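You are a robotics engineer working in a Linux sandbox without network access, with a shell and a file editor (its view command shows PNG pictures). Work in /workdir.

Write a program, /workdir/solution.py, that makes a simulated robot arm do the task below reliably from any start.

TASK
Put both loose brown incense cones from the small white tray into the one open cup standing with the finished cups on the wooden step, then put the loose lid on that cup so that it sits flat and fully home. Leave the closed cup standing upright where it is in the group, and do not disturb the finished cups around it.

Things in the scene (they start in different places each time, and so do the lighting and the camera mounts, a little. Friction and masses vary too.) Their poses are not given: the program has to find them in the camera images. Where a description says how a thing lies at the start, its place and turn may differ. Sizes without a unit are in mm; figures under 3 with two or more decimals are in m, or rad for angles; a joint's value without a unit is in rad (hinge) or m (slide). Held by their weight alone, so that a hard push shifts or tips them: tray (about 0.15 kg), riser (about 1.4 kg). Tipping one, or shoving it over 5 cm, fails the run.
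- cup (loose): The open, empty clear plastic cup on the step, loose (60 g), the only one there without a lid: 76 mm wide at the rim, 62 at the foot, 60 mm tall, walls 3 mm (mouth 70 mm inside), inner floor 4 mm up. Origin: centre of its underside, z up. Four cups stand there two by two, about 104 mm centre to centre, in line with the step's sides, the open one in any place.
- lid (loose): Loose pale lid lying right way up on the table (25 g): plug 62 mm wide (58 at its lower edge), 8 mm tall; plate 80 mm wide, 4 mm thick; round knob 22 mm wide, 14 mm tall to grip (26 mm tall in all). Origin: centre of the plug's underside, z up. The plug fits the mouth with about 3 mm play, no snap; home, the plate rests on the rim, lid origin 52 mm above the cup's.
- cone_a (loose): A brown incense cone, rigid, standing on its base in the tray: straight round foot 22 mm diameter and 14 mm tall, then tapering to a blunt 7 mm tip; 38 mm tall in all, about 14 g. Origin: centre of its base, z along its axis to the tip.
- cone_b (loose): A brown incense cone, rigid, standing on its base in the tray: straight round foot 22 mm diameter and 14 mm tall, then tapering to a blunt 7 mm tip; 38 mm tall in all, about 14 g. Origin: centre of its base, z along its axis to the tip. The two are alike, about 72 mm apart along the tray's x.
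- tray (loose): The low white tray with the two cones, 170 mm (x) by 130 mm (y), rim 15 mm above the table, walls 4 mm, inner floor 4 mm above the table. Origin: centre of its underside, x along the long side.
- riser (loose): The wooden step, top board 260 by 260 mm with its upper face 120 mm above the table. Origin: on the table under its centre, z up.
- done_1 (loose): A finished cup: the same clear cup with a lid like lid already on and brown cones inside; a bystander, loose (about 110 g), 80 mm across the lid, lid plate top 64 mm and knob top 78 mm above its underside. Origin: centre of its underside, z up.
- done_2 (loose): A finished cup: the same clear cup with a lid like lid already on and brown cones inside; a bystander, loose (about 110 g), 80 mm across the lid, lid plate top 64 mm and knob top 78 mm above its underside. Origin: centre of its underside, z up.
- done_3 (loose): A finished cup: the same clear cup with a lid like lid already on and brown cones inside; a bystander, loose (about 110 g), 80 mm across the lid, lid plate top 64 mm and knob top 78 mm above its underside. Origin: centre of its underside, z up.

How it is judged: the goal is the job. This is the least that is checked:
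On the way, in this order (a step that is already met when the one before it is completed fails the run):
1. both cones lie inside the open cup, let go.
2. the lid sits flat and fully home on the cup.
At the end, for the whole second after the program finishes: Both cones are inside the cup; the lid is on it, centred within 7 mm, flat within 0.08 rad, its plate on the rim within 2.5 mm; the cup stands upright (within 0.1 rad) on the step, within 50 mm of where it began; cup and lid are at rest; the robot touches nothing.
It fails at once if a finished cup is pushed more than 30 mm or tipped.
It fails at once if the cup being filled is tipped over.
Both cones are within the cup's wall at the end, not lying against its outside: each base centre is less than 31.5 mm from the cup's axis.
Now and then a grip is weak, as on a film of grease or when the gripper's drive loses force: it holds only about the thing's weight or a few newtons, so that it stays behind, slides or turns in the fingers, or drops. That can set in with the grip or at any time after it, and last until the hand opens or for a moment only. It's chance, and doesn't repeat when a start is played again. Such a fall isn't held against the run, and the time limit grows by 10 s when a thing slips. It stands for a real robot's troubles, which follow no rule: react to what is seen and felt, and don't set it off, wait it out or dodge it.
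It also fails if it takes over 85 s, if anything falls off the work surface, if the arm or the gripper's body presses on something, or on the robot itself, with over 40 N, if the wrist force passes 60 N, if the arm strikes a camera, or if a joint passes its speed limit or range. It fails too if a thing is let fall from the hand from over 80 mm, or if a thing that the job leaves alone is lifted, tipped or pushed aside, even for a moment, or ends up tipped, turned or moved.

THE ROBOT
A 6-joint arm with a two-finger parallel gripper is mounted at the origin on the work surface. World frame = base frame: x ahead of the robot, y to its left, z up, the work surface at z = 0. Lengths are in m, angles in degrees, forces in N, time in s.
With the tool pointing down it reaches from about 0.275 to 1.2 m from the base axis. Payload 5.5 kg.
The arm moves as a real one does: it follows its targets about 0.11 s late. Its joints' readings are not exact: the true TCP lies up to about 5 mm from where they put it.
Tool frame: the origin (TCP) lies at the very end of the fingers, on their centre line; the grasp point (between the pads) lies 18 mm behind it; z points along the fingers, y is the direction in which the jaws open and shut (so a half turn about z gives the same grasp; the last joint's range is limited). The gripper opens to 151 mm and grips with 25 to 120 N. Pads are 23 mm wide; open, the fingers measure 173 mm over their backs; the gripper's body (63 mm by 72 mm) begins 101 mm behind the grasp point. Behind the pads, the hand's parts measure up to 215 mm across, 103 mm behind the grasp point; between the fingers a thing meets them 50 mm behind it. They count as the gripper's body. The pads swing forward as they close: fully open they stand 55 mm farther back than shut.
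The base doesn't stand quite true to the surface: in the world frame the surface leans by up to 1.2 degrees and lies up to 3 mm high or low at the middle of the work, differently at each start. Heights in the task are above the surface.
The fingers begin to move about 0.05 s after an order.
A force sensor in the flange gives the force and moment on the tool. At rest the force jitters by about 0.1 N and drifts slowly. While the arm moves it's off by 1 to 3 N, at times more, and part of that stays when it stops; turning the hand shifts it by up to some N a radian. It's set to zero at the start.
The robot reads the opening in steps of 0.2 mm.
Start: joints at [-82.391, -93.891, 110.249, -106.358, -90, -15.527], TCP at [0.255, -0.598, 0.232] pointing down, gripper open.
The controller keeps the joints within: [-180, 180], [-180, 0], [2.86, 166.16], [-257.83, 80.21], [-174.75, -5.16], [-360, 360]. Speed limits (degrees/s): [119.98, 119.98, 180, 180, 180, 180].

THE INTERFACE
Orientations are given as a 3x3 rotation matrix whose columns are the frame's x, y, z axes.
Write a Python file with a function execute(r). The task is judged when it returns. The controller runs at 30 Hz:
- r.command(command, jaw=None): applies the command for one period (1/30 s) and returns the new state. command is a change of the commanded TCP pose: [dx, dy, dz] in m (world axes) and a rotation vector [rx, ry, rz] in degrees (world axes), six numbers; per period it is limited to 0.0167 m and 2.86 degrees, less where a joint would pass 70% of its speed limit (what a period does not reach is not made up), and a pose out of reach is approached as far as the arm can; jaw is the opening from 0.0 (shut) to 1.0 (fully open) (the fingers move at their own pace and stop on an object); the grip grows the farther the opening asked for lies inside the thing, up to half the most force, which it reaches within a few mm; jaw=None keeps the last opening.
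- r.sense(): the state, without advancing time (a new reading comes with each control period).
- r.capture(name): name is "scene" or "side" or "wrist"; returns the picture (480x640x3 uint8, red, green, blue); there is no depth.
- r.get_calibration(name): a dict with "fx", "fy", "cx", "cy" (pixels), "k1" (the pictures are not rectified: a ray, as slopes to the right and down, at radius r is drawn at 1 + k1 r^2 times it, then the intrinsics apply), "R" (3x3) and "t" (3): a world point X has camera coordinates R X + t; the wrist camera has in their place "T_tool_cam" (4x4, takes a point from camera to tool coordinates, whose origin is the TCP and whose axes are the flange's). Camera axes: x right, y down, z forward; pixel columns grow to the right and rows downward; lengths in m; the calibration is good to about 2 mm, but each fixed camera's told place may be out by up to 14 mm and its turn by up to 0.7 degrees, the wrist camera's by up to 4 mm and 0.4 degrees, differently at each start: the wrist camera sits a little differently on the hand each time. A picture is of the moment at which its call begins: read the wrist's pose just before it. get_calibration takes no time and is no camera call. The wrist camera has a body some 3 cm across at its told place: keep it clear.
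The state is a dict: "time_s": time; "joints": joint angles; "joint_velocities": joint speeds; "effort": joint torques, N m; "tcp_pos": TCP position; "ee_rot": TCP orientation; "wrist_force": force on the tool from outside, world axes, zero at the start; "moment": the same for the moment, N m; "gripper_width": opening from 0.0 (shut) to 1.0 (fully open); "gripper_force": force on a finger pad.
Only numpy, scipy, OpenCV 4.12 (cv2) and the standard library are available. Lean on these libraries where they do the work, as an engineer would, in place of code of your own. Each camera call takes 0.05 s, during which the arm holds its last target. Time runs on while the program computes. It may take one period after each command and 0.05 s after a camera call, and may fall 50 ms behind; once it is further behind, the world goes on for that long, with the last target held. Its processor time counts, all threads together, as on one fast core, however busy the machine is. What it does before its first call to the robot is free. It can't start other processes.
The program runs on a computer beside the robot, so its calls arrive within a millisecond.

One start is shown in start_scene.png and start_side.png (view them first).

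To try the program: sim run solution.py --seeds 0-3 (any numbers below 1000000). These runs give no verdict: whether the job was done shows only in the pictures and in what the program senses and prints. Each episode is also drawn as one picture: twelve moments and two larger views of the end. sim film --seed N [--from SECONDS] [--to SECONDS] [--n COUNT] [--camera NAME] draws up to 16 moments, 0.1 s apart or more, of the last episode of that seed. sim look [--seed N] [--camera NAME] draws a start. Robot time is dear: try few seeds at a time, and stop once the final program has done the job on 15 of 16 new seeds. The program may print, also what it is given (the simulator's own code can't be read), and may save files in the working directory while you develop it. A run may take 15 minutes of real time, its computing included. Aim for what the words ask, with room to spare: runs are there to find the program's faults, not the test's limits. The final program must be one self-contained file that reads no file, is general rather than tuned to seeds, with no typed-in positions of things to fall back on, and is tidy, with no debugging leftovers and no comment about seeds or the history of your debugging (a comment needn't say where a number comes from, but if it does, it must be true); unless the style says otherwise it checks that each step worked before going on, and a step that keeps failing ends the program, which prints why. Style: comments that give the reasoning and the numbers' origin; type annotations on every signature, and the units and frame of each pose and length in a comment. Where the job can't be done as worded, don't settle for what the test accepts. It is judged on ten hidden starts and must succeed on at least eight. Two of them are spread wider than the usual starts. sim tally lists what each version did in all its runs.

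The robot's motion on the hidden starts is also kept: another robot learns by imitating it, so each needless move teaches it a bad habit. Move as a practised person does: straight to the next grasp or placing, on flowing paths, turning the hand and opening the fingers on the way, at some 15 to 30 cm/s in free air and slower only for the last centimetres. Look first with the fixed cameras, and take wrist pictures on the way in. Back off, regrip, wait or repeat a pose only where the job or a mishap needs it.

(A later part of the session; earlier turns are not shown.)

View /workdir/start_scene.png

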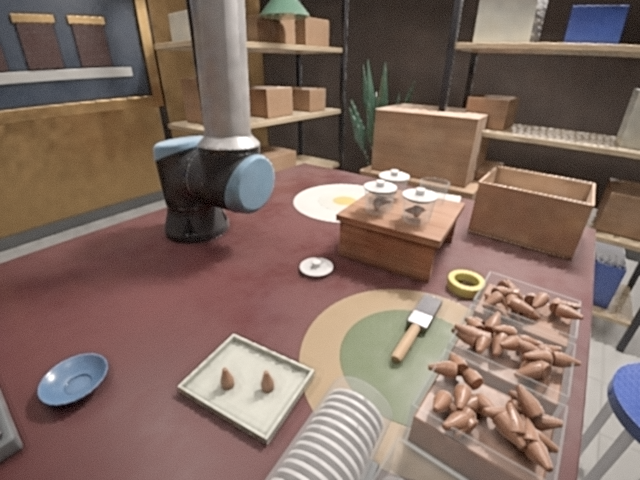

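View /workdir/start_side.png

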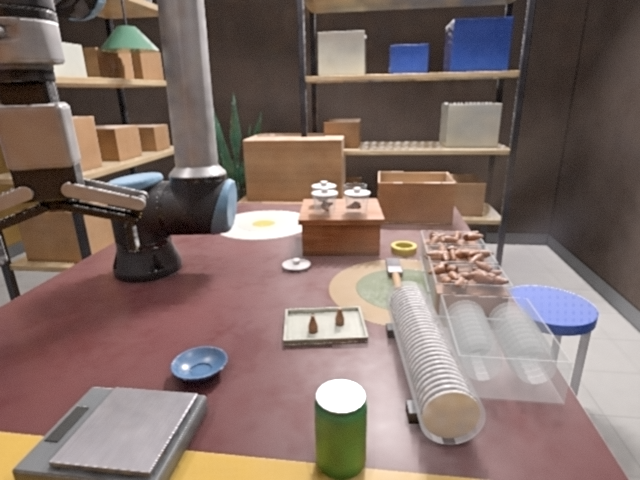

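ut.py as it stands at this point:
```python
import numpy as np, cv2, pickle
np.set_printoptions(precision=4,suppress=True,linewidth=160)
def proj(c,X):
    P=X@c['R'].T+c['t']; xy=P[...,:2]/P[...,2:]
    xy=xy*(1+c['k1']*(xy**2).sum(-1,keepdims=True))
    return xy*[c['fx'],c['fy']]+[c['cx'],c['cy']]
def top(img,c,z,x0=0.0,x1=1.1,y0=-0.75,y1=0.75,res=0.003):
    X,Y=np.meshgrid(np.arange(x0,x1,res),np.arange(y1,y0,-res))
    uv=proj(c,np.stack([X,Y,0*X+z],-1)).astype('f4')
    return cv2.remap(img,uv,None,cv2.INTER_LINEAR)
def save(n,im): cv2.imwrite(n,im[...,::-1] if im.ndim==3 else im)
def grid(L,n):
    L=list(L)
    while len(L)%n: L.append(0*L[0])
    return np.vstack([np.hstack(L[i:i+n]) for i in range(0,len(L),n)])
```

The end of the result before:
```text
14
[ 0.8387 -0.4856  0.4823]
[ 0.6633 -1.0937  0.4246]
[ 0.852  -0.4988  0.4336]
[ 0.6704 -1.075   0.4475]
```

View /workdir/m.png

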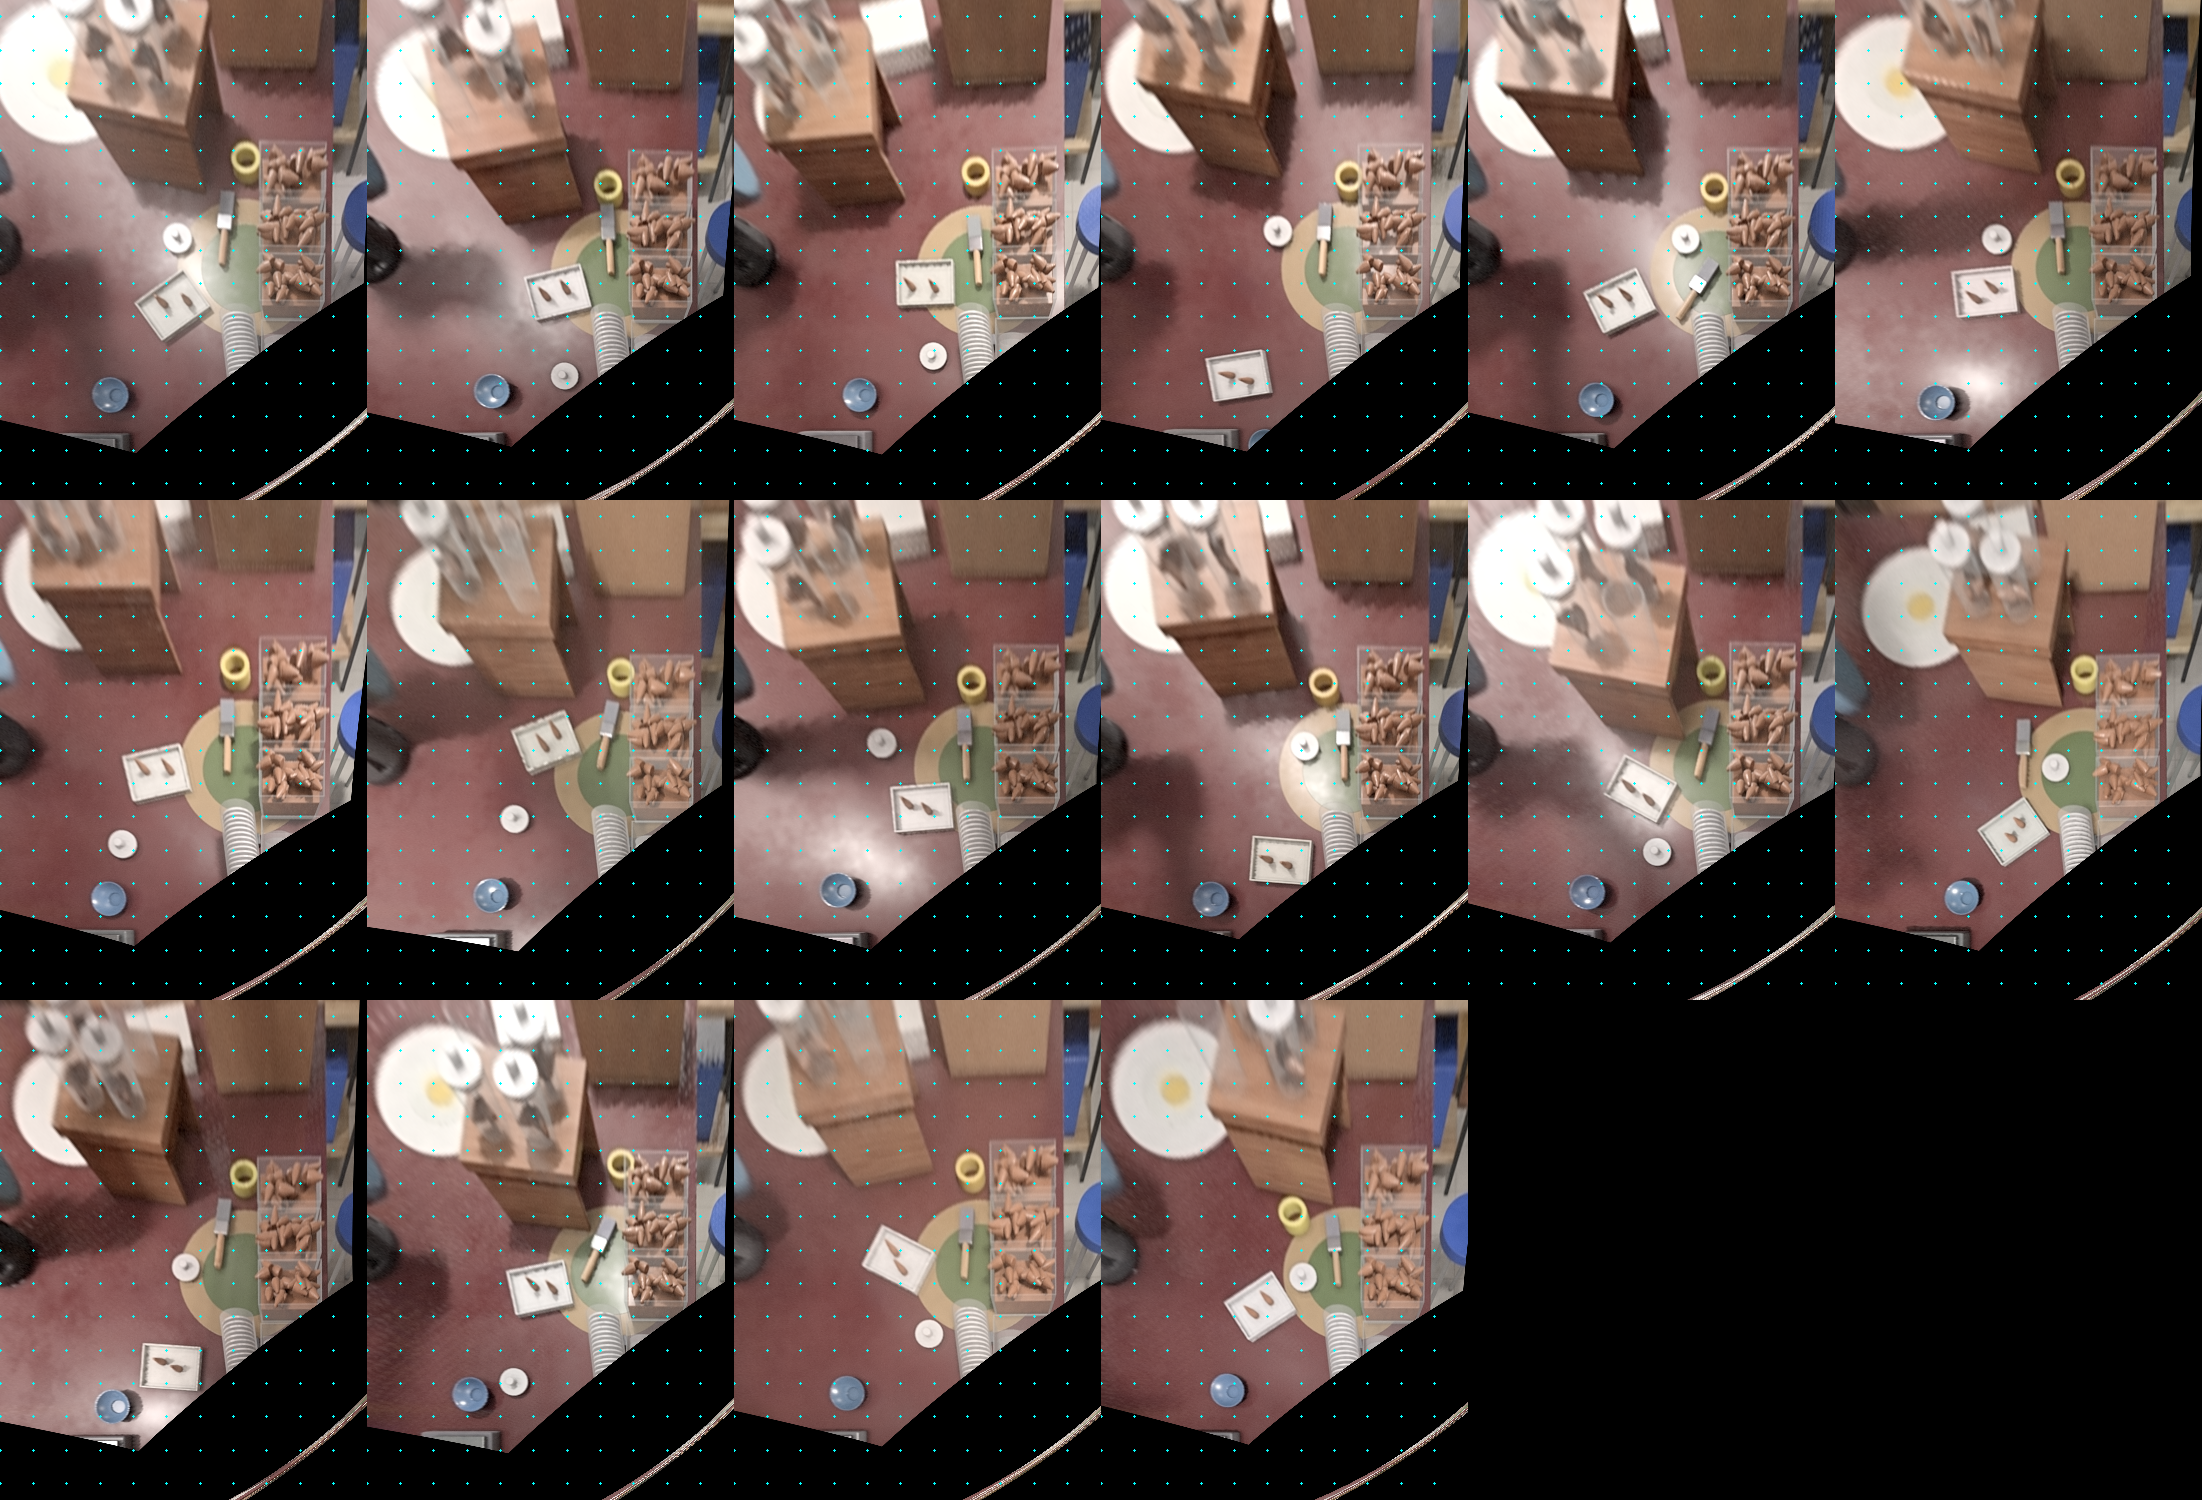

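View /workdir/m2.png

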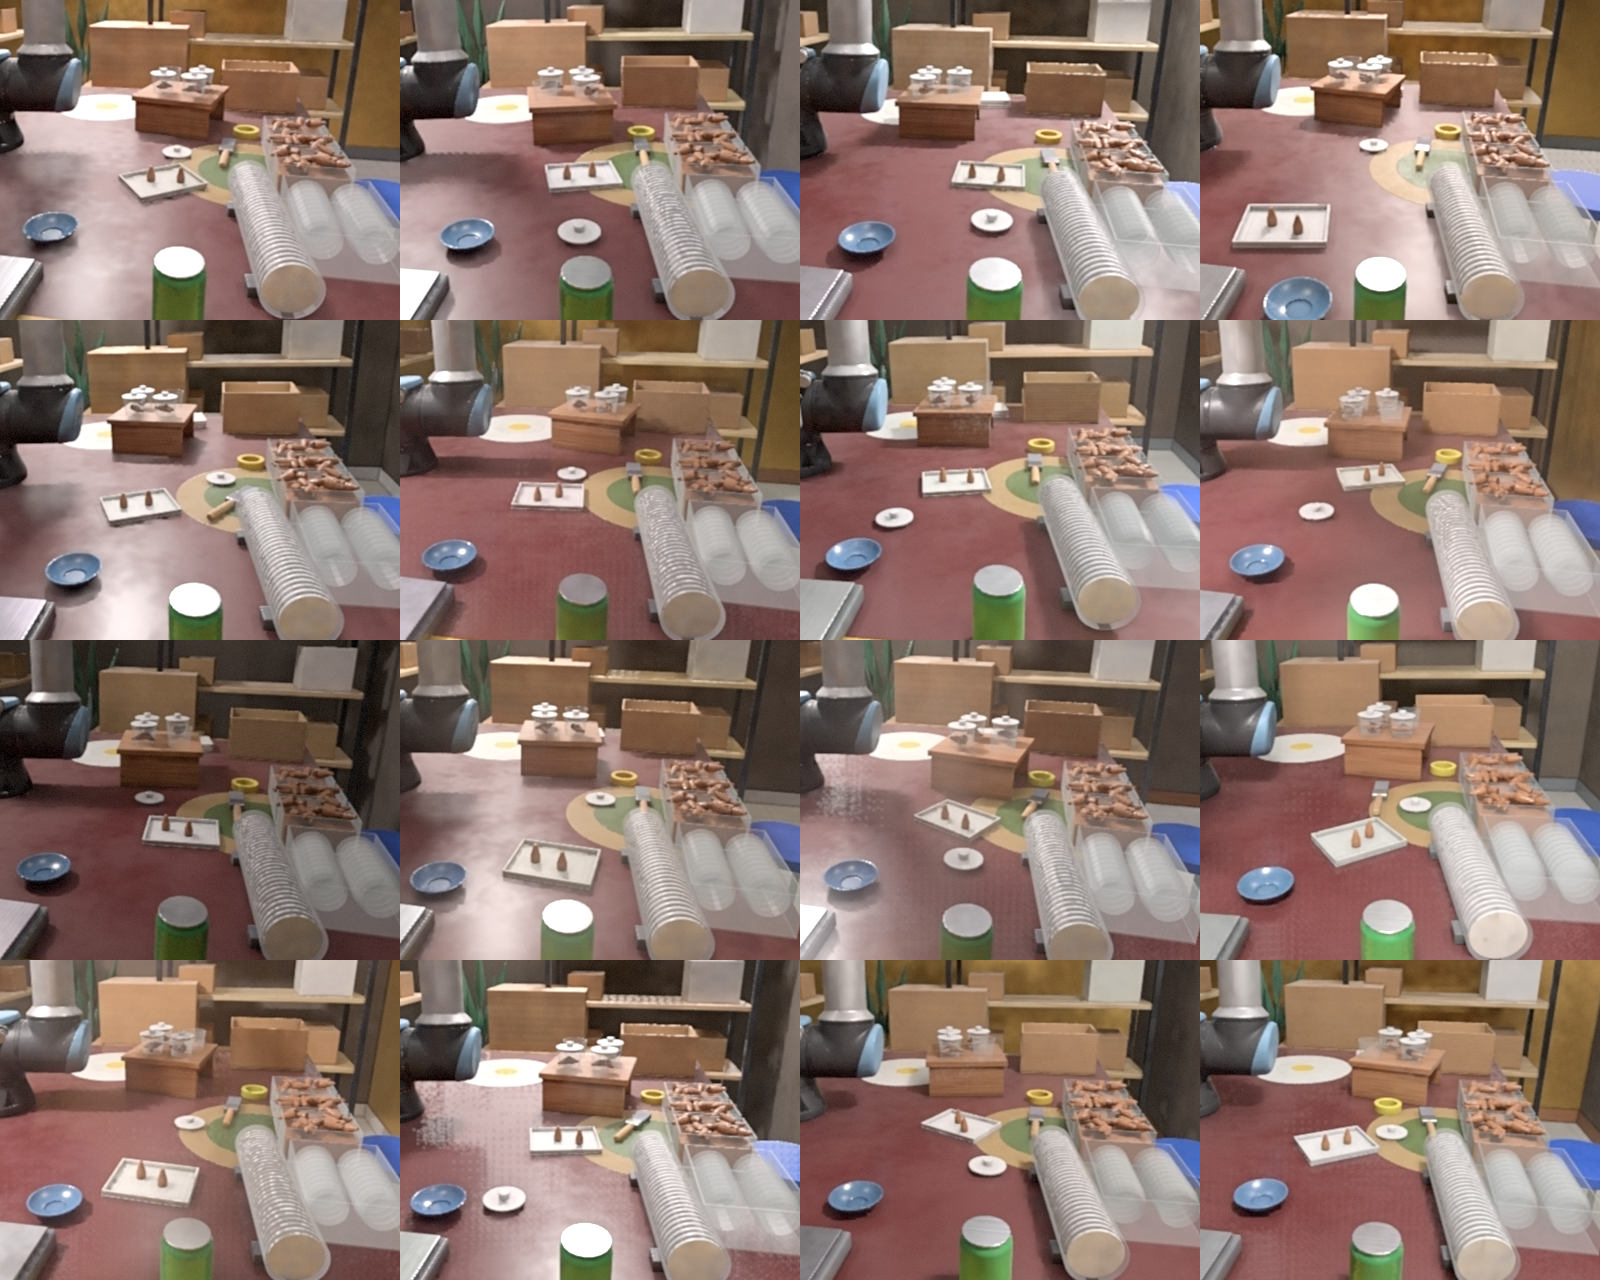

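```bash
cd /workdir; cat > probe1.py <<'E'
import numpy as np, pickle, time
from scipy.spatial.transform import Rotation as Ro
def Rd(y):
    c,s=np.cos(np.radians(y)),np.sin(np.radians(y)); return np.array([[c,s,0],[s,-c,0],[0,0,-1.]])
def execute(r):
    s=r.sense(); P=s['tcp_pos'].copy(); R=s['ee_rot'].copy(); out=[]; log=[]
    def snap(tag,cams=('wrist',)):
        for c in cams:
            s=r.sense(); out.append((tag,c,s,r.capture(c),r.get_calibration(c)))
    def go(p,yaw,jaw=None,v=.22,snaps=0,tag='',hold=8):
        nonlocal P,R
        p=np.array(p); rv=Ro.from_matrix(Rd(yaw)@R.T).as_rotvec(degrees=True)
        n=int(max(np.linalg.norm(p-P)/v,np.linalg.norm(rv)/45,.3)*30)+1
        u=np.linspace(0,1,n+1); w=np.diff(3*u*u-2*u**3)
        for i,k in enumerate(w):
            s=r.command(np.r_[(p-P)*k,rv*k],jaw); log.append((P+(p-P)*w[:i+1].sum(),s))
            if snaps and i>n*.4 and i%snaps==0: snap(tag+'_mv')
        P=p;R=Rd(yaw)
        for i in range(hold): log.append((P,r.command(np.zeros(6))))
    go([.52,-.165,.12],-18,.33,snaps=12,tag='tray'); snap('tray')
    go([.52,-.165,.06],-18); snap('tray2')
    go([.535,.035,.10],4); snap('lid')
    go([.535,.035,.29],4,.15)
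    go([.52,.33,.27],32,snaps=8,tag='cups'); snap('cups')
    go([.52,.33,.225],32); snap('cups2')
    go([.52,.1,.3],10)
    go([.70,-.30,.30],-55,.146,v=.25); snap('g22',('scene','wrist'))
    go([.70,-.30,.30],35); snap('g22b',('scene','wrist'))
    for j in (0,.33,.6,1):
        go([.70,-.30,.30],35,j,hold=14) ; snap(f'g{j}',('wrist',))
    pickle.dump((out,log),open('/workdir/data/p1.pkl','wb'))
E
sim run probe1.py --seeds 0; python3 -c "
from ut import *
o,log=pickle.load(open('data/p1.pkl','rb'))
L=[]
for t,c,s,im,cal in o:
    im=im.copy(); cv2.putText(im,t+str(s['tcp_pos'].round(2))+' %.1f'%(s['gripper_width']*151),(5,20),0,.6,(255,255,0),2); L.append(im)
print(len(L))
save('m.png',grid(L[:12],3)); save('m2.png',grid(L[12:],3))
"
```

View /workdir/m.png

View /workdir/m2.png

```text
seed 0: ran (18.92 s)
  peaks (forces smoothed over 0.04 s; joint_speed as a share of its limit): {'wrist_N': 4.0, 'joint_speed': 0.37}
seed 0 drawn, picture: /workdir/pics/film_17_0.png
1 run
19
```

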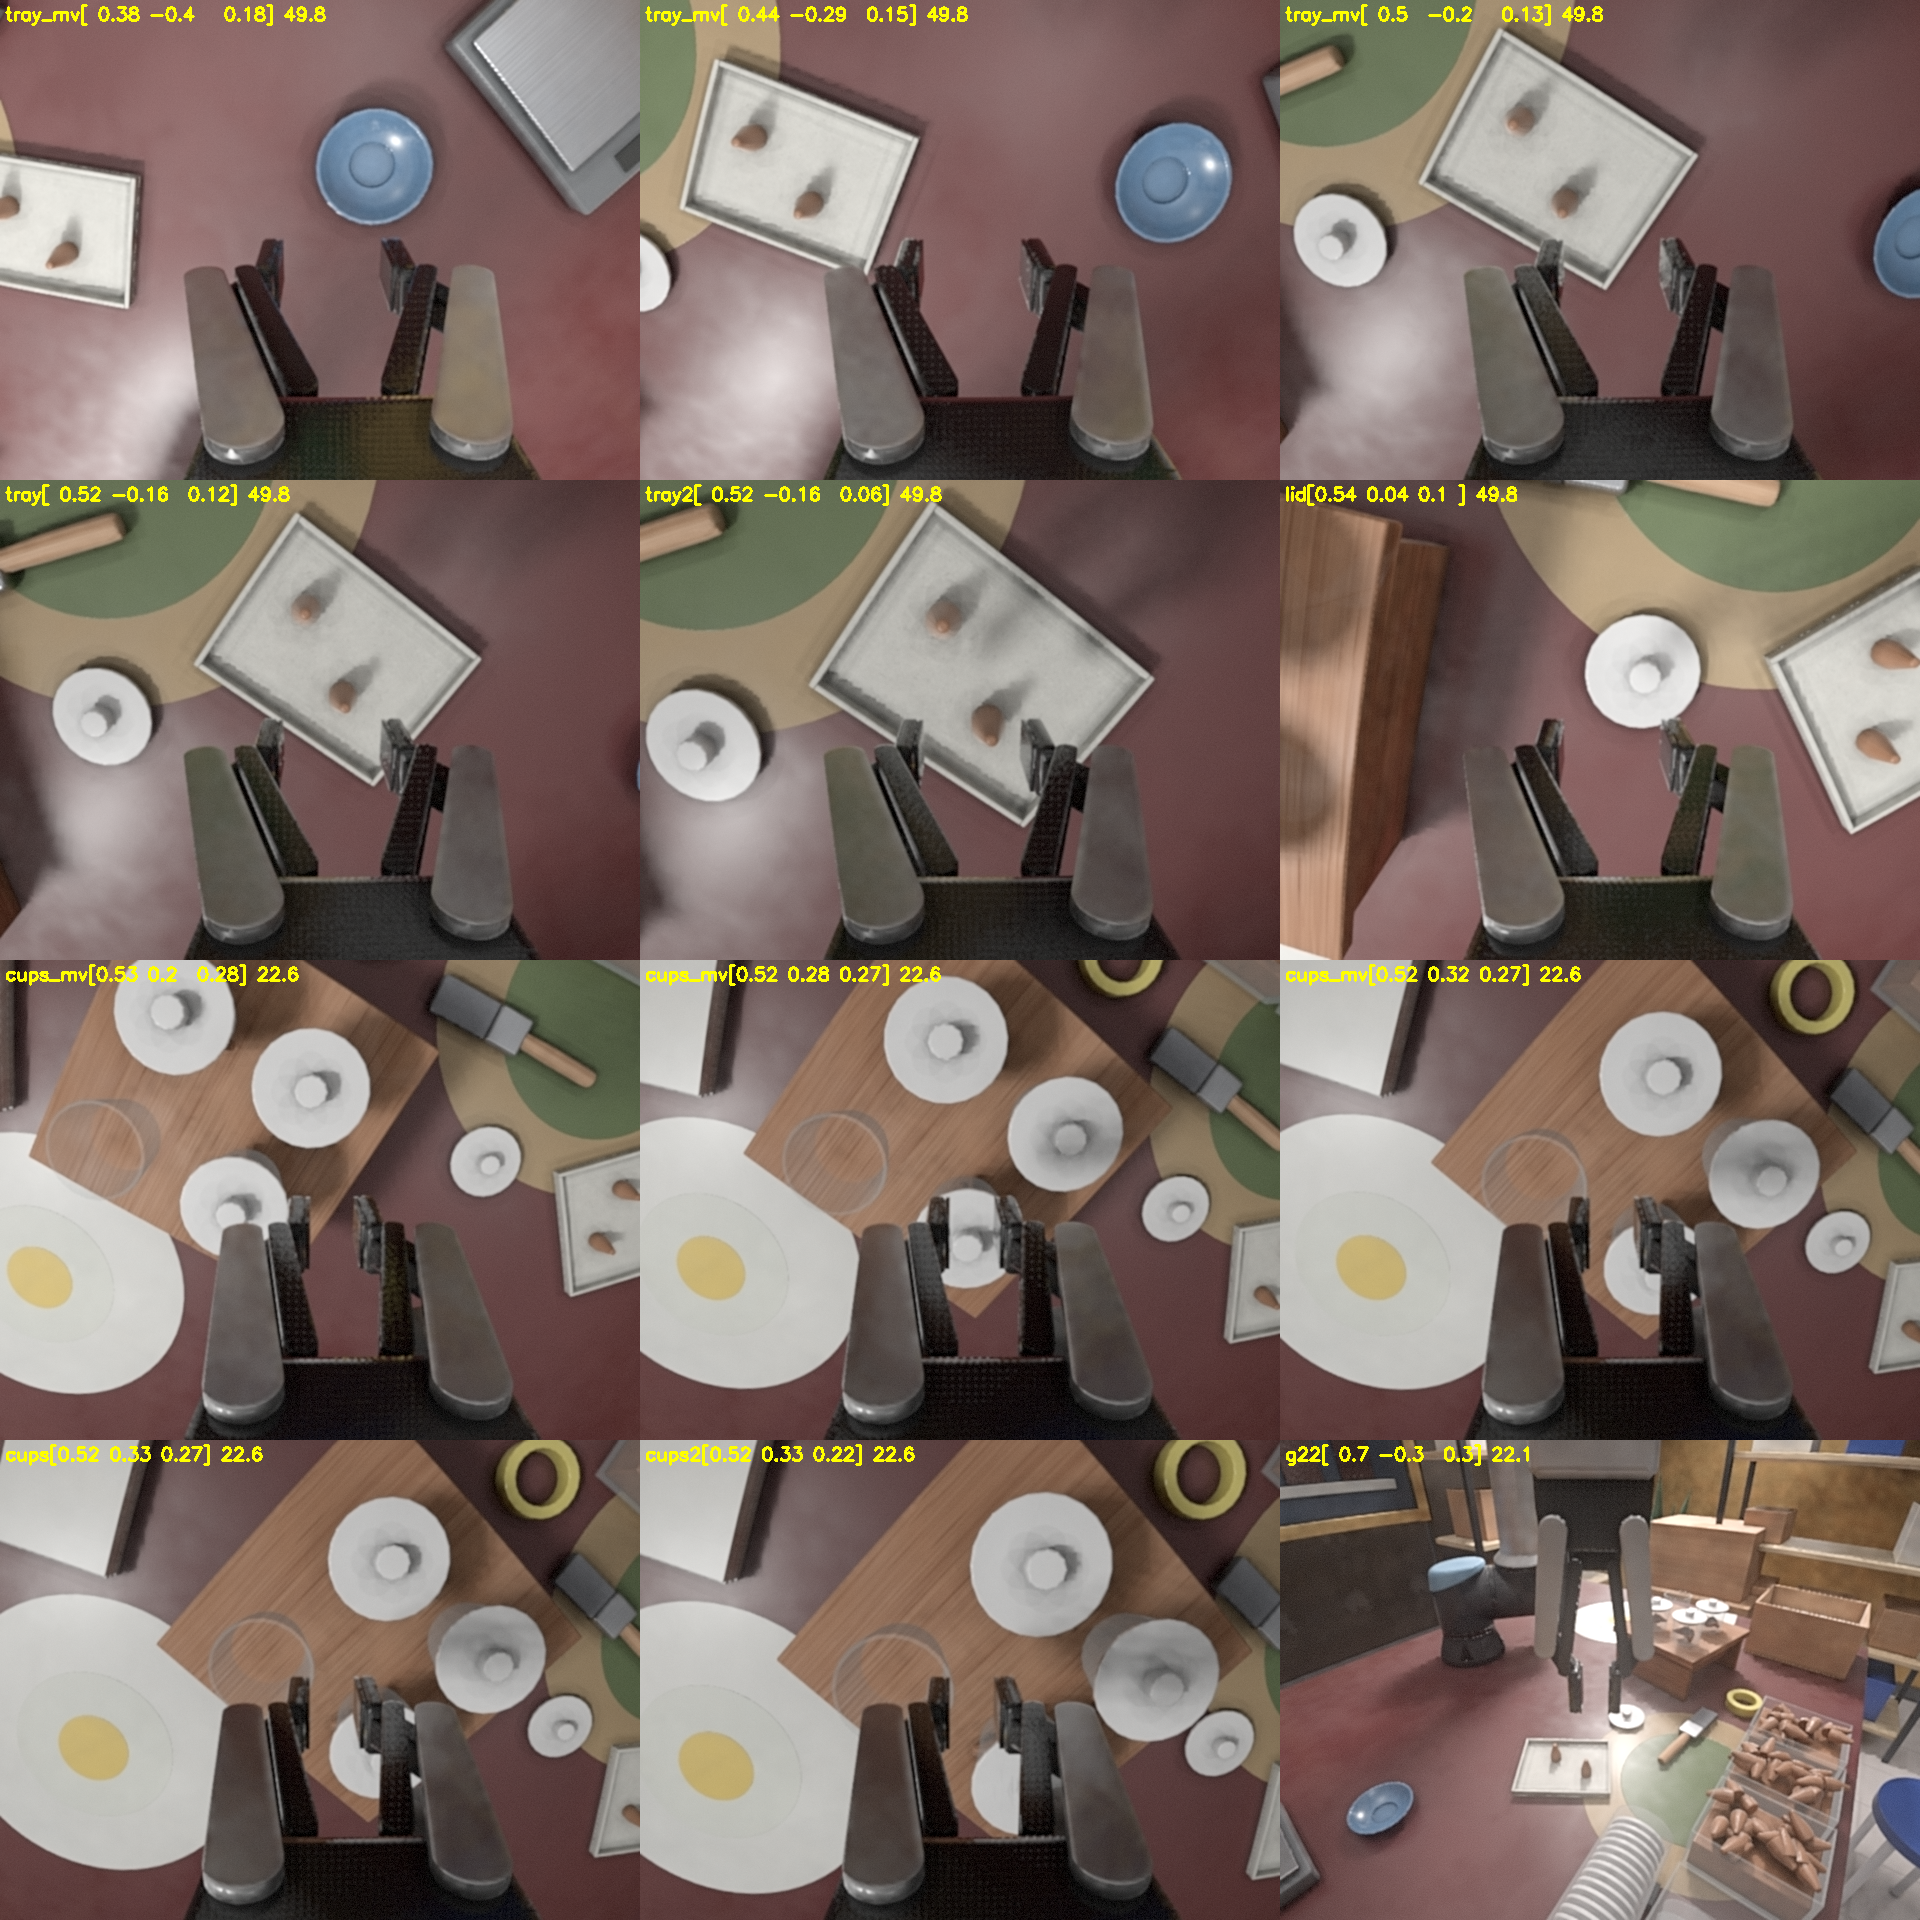

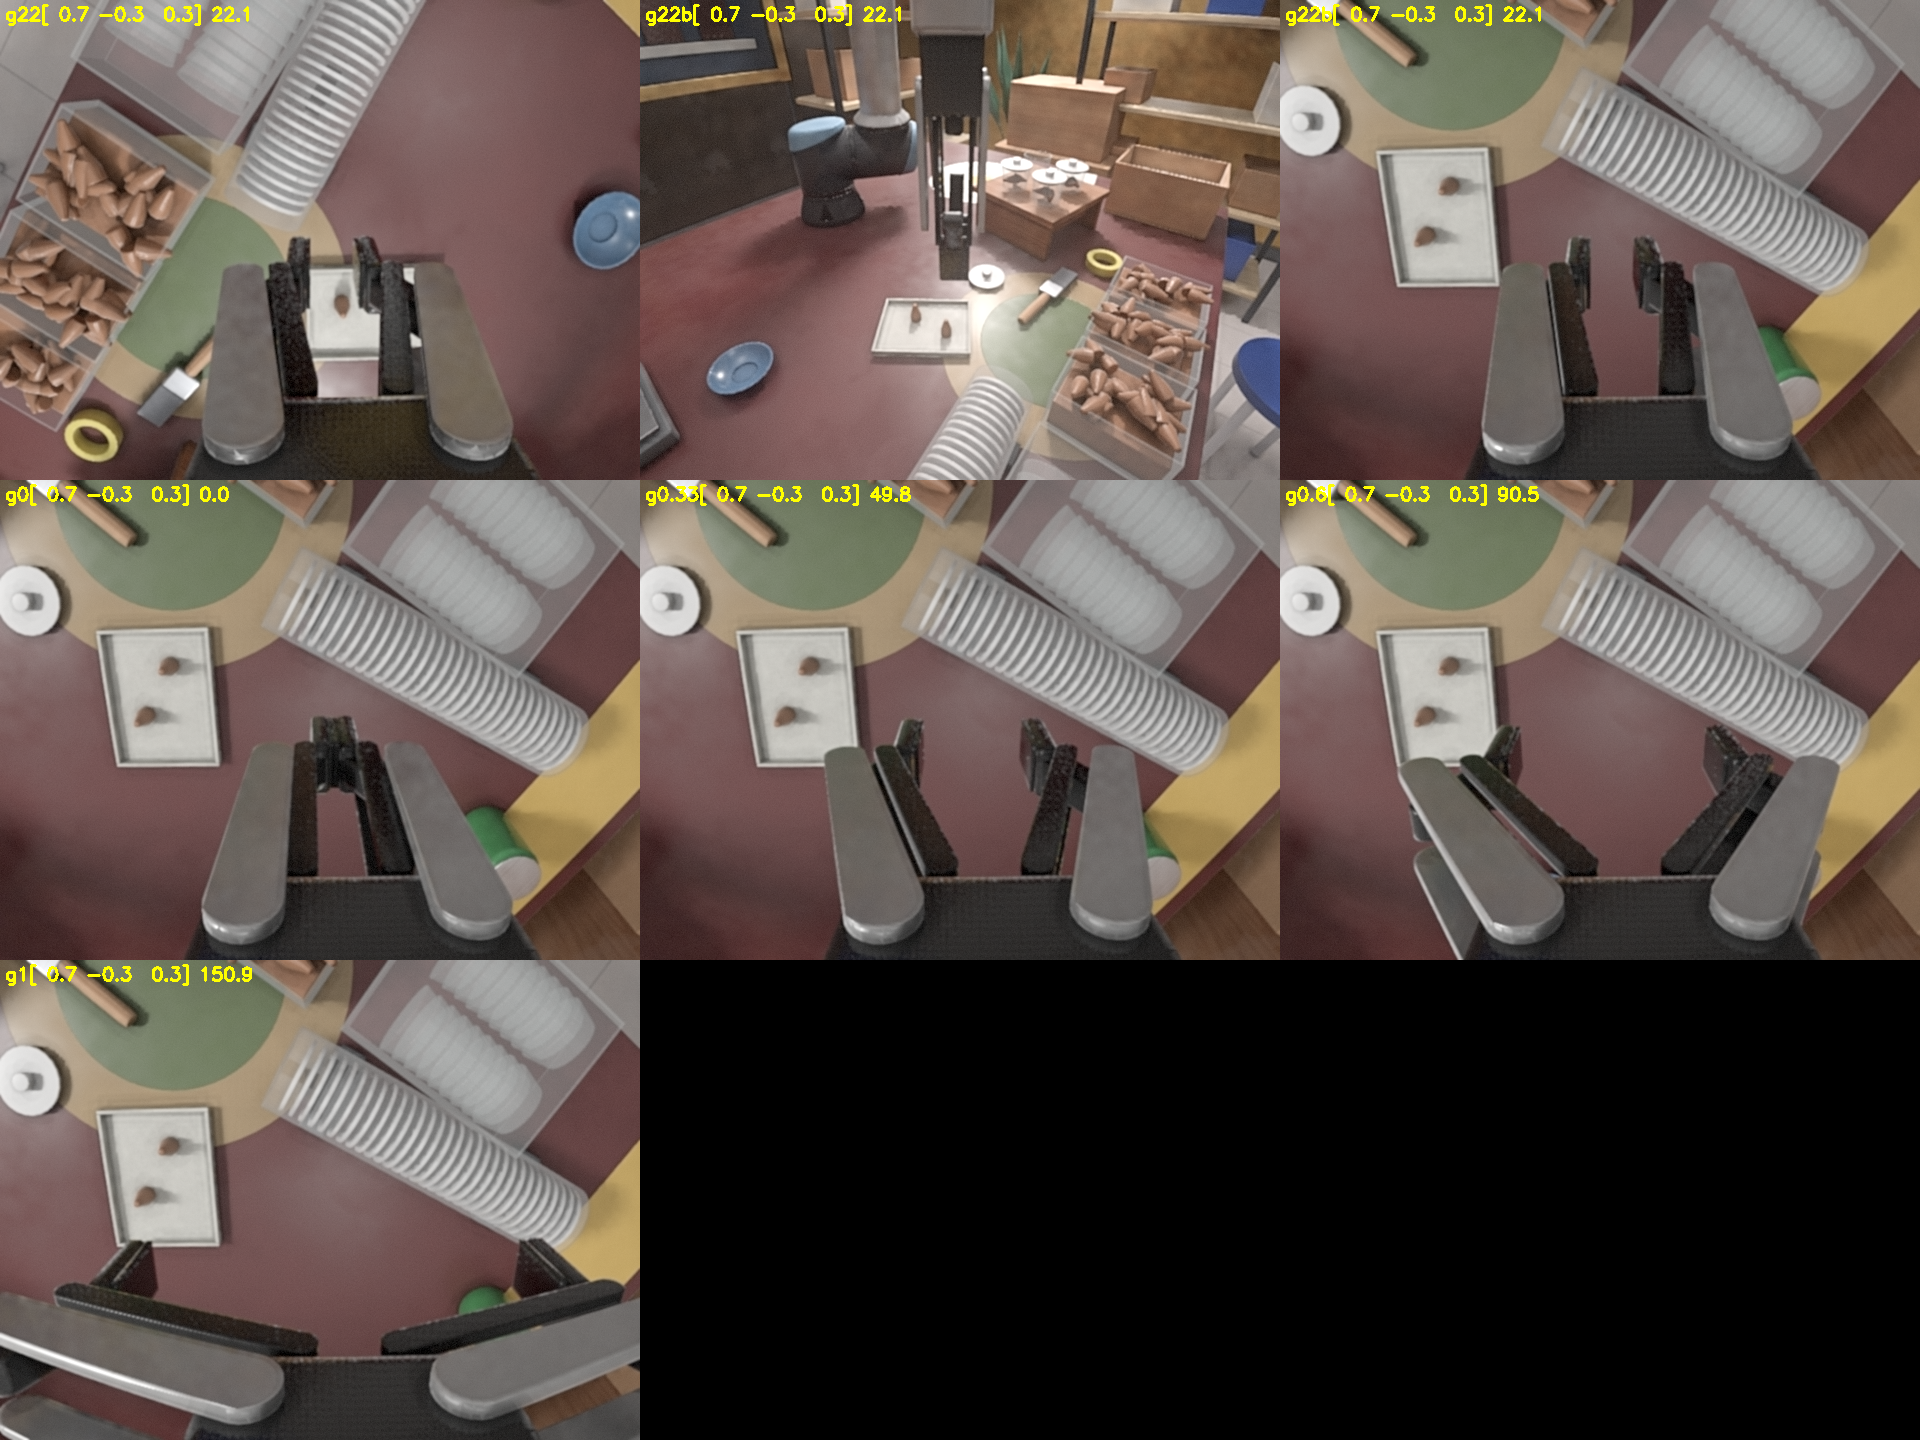

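```bash
cd /workdir; python3 -c "
from ut import *
o,log=pickle.load(open('data/p1.pkl','rb'))
L=[]
for k,ax in ((11,1),(13,0)):
    t,c,s,im,cal=o[k]
    a,b=np.meshgrid(np.arange(-.06,.06,.0002),np.arange(-.14,.02,.0002))
    X=s['tcp_pos']+a[...,None]*s['ee_rot'][:,ax]+b[...,None]*s['ee_rot'][:,2]
    w=cv2.remap(im,proj(cal,X).astype('f4'),None,cv2.INTER_CUBIC)
    w=(255*(w/255.)**.6).astype('u1')
    for x in range(0,600,50):
      for y in range(0,800,50): cv2.circle(w,(x,y),1,(0,255,255),-1)
    L.append(w)
save('m.png',np.hstack(L))
W=[pickle.load(open(f'data/s{i}.pkl','rb')) for i in range(16)]
print([w['cal_wrist']['T_tool_cam'][:3,3] for w in W[:5]])
save('m2.png',grid([w['wrist'][230:] for w in W],3))
P=np.array([l[0] for l in log]);Q=np.array([l[1]['tcp_pos'] for l in log]);F=np.array([l[1]['wrist_force'] for l in log]);G=np.array([l[1]['gripper_width'] for l in log])*151
for i in range(0,150,3): print(i,round(log[i][1]['time_s'],3),(P[i]-Q[i])*1000,F[i],G[i].round(1))
print(G[-75:].round(1))
"
```

View /workdir/m.png

View /workdir/m2.png

```text
[array([ 0.0853, -0.0074, -0.2228]), array([ 0.0853, -0.0074, -0.2228]), array([ 0.0853, -0.0074, -0.2228]), array([ 0.0853, -0.0074, -0.2228]), array([ 0.0853, -0.0074, -0.2228])]
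0 0.033 [ 0.1506  0.2585 -0.0713] [ 0.1828  0.0599 -0.0008] 150.9
3 0.133 [ 2.0111  3.3394 -0.8754] [-0.5192 -0.8513  0.2365] 143.0
6 0.233 [ 4.5134  7.4439 -1.9224] [-1.4025 -0.8437 -0.2396] 129.7
9 0.333 [ 6.8626 11.2988 -2.9052] [-1.2626 -0.4752  0.4071] 112.9
12 0.433 [ 8.9484 14.7282 -3.7764] [-1.1896 -1.165   0.6615] 93.2
15 0.533 [10.7801 17.813  -4.6073] [-1.3756  0.1437 -1.6298] 75.2
18 0.633 [12.3592 20.4778 -5.3143] [-1.9821  0.4728 -0.675 ] 59.3
21 0.733 [13.6976 22.7271 -5.8964] [-2.774  -1.0216 -0.0044] 49.8
24 0.833 [14.7864 24.5868 -6.3847] [-3.5964 -0.9428  0.4245] 49.8
27 0.933 [15.639  26.0534 -6.7711] [-2.8122 -0.6573 -1.3378] 49.8
30 1.033 [16.259  27.1119 -7.0434] [-2.6877  0.5874  0.957 ] 49.8
33 1.133 [16.6331 27.7716 -7.2081] [-2.7601  0.594  -0.3614] 49.8
36 1.233 [16.775  28.038  -7.2687] [-3.7462  0.2379 -0.3122] 49.8
39 1.383 [14.4956 24.0266 -6.2614] [-4.927  -1.1092  0.7839] 49.8
42 1.483 [16.0983 26.9939 -7.0073] [-4.4505 -0.383   0.6448] 49.8
45 1.583 [15.752  26.4924 -6.9066] [-5.0202  0.3871  0.4462] 49.8
48 1.683 [15.0204 25.1004 -6.4878] [-5.7551 -0.6168 -0.383 ] 49.8
51 1.833 [12.0617 19.8662 -5.1392] [-6.9649 -2.359   0.4213] 49.8
54 1.933 [12.4616 20.8383 -5.3746] [-5.231  -0.9893  0.4905] 49.8
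57 2.033 [11.1987 18.6243 -4.8025] [-5.3415 -0.4472  0.1047] 49.8
60 2.133 [ 9.4774 15.6648 -4.0345] [-6.8653 -0.7321  0.3565] 49.8
63 2.283 [ 6.2648 10.1853 -2.638 ] [-6.8794 -1.4308  0.4305] 49.8
66 2.383 [ 5.0468  8.3165 -2.1605] [-7.3691 -1.6304 -0.7011] 49.8
69 2.483 [ 2.7143  4.3689 -1.1101] [-7.1421 -1.3979 -0.5999] 49.8
72 2.583 [ 0.599   0.8369 -0.1833] [-6.8266 -1.1719 -0.0993] 49.8
75 2.683 [0.081  0.0442 0.0048] [-7.2412 -1.823  -0.1894] 49.8
78 2.783 [ 0.0034 -0.0097  0.0027] [-7.0693 -1.8919 -0.4138] 49.8
81 2.933 [ -0.2411   0.1565 -11.8147] [-7.1064 -1.426   2.5178] 49.8
84 3.033 [ -0.7947   0.5365 -24.7856] [-6.5885 -2.3475  3.7844] 49.8
87 3.133 [ -0.4363   0.2948 -20.4755] [-7.3605 -1.7412 -0.8344] 49.8
90 3.233 [ 0.4739 -0.3095 -4.2949] [-7.0833 -2.0007 -3.4502] 49.8
93 3.333 [ 0.4584 -0.3036 -0.1414] [-7.2893 -1.6642 -0.5694] 49.8
96 3.433 [ 0.1153 -0.0774  0.0776] [-7.4998 -1.6855  0.0783] 49.8
99 3.583 [0.4369 5.7856 1.1718] [-7.5523 -3.0006 -0.1594] 49.8
102 3.683 [ 1.1916 15.964   3.2282] [-7.4533 -3.8923 -0.2945] 49.8
105 3.783 [ 1.7531 24.3398  4.9087] [-7.5804 -4.0539  0.4118] 49.8
108 3.883 [ 2.061  29.8057  5.9949] [-7.0069 -3.6001 -0.5418] 49.8
111 3.983 [ 2.1538 32.2666  6.4607] [-9.3145 -2.943   0.7833] 49.8
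114 4.083 [ 2.0644 31.7185  6.3237] [-8.0819 -4.4455  0.1752] 49.8
117 4.183 [ 1.8035 28.1562  5.5818] [-8.4406 -4.6573  0.0434] 49.8
120 4.283 [ 1.3692 21.5799  4.2408] [-9.0763 -2.8909  0.1921] 49.8
123 4.383 [ 0.7318 11.9785  2.3026] [-10.5693  -1.8915  -0.0372] 49.8
126 4.483 [0.0786 2.4613 0.3862] [-9.5059 -2.3354  0.0563] 49.8
129 4.583 [-0.0399  0.2173 -0.0117] [-9.3764 -4.1723 -0.1568] 49.8
132 4.683 [-0.0046 -0.0204 -0.0141] [-9.8754 -4.5792  0.0801] 49.8
135 4.833 [ 0.1605 -0.0429  6.4263] [-9.4544 -4.5457 -1.7144] 43.4
138 4.933 [ 0.5323 -0.1215 17.7273] [-8.9565 -3.4562 -2.2688] 27.4
141 5.033 [ 0.4359 -0.0954 26.5357] [-8.9237 -4.6272 -2.3391] 22.6
144 5.133 [ 0.1385 -0.0269 31.735 ] [-11.0197  -4.7573  -2.835 ] 22.6
147 5.233 [-0.1472  0.0401 33.3003] [-9.0038 -5.3945 -0.8604] 22.6
[ -0.    0.    0.   -0.    1.5   6.4  11.7  17.   22.4  27.7  33.   38.3  43.6  48.7  49.8  49.8  49.8  49.8  49.8  49.8  49.8  49.8  49.8  49.8  49.8  49.8
  49.8  49.8  51.3  56.2  61.5  66.8  72.1  77.5  82.8  88.3  90.3  90.5  90.5  90.5  90.5  90.5  90.5  90.5  90.5  90.5  90.5  90.5  90.5  90.5  90.5  90.5
  92.1  96.9 102.2 107.5 112.9 118.2 123.5 128.6 133.7 138.1 142.3 145.8 149.2 150.7 150.9 150.9 150.9 150.9 150.9 150.9 150.9 150.9 150.9]
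```

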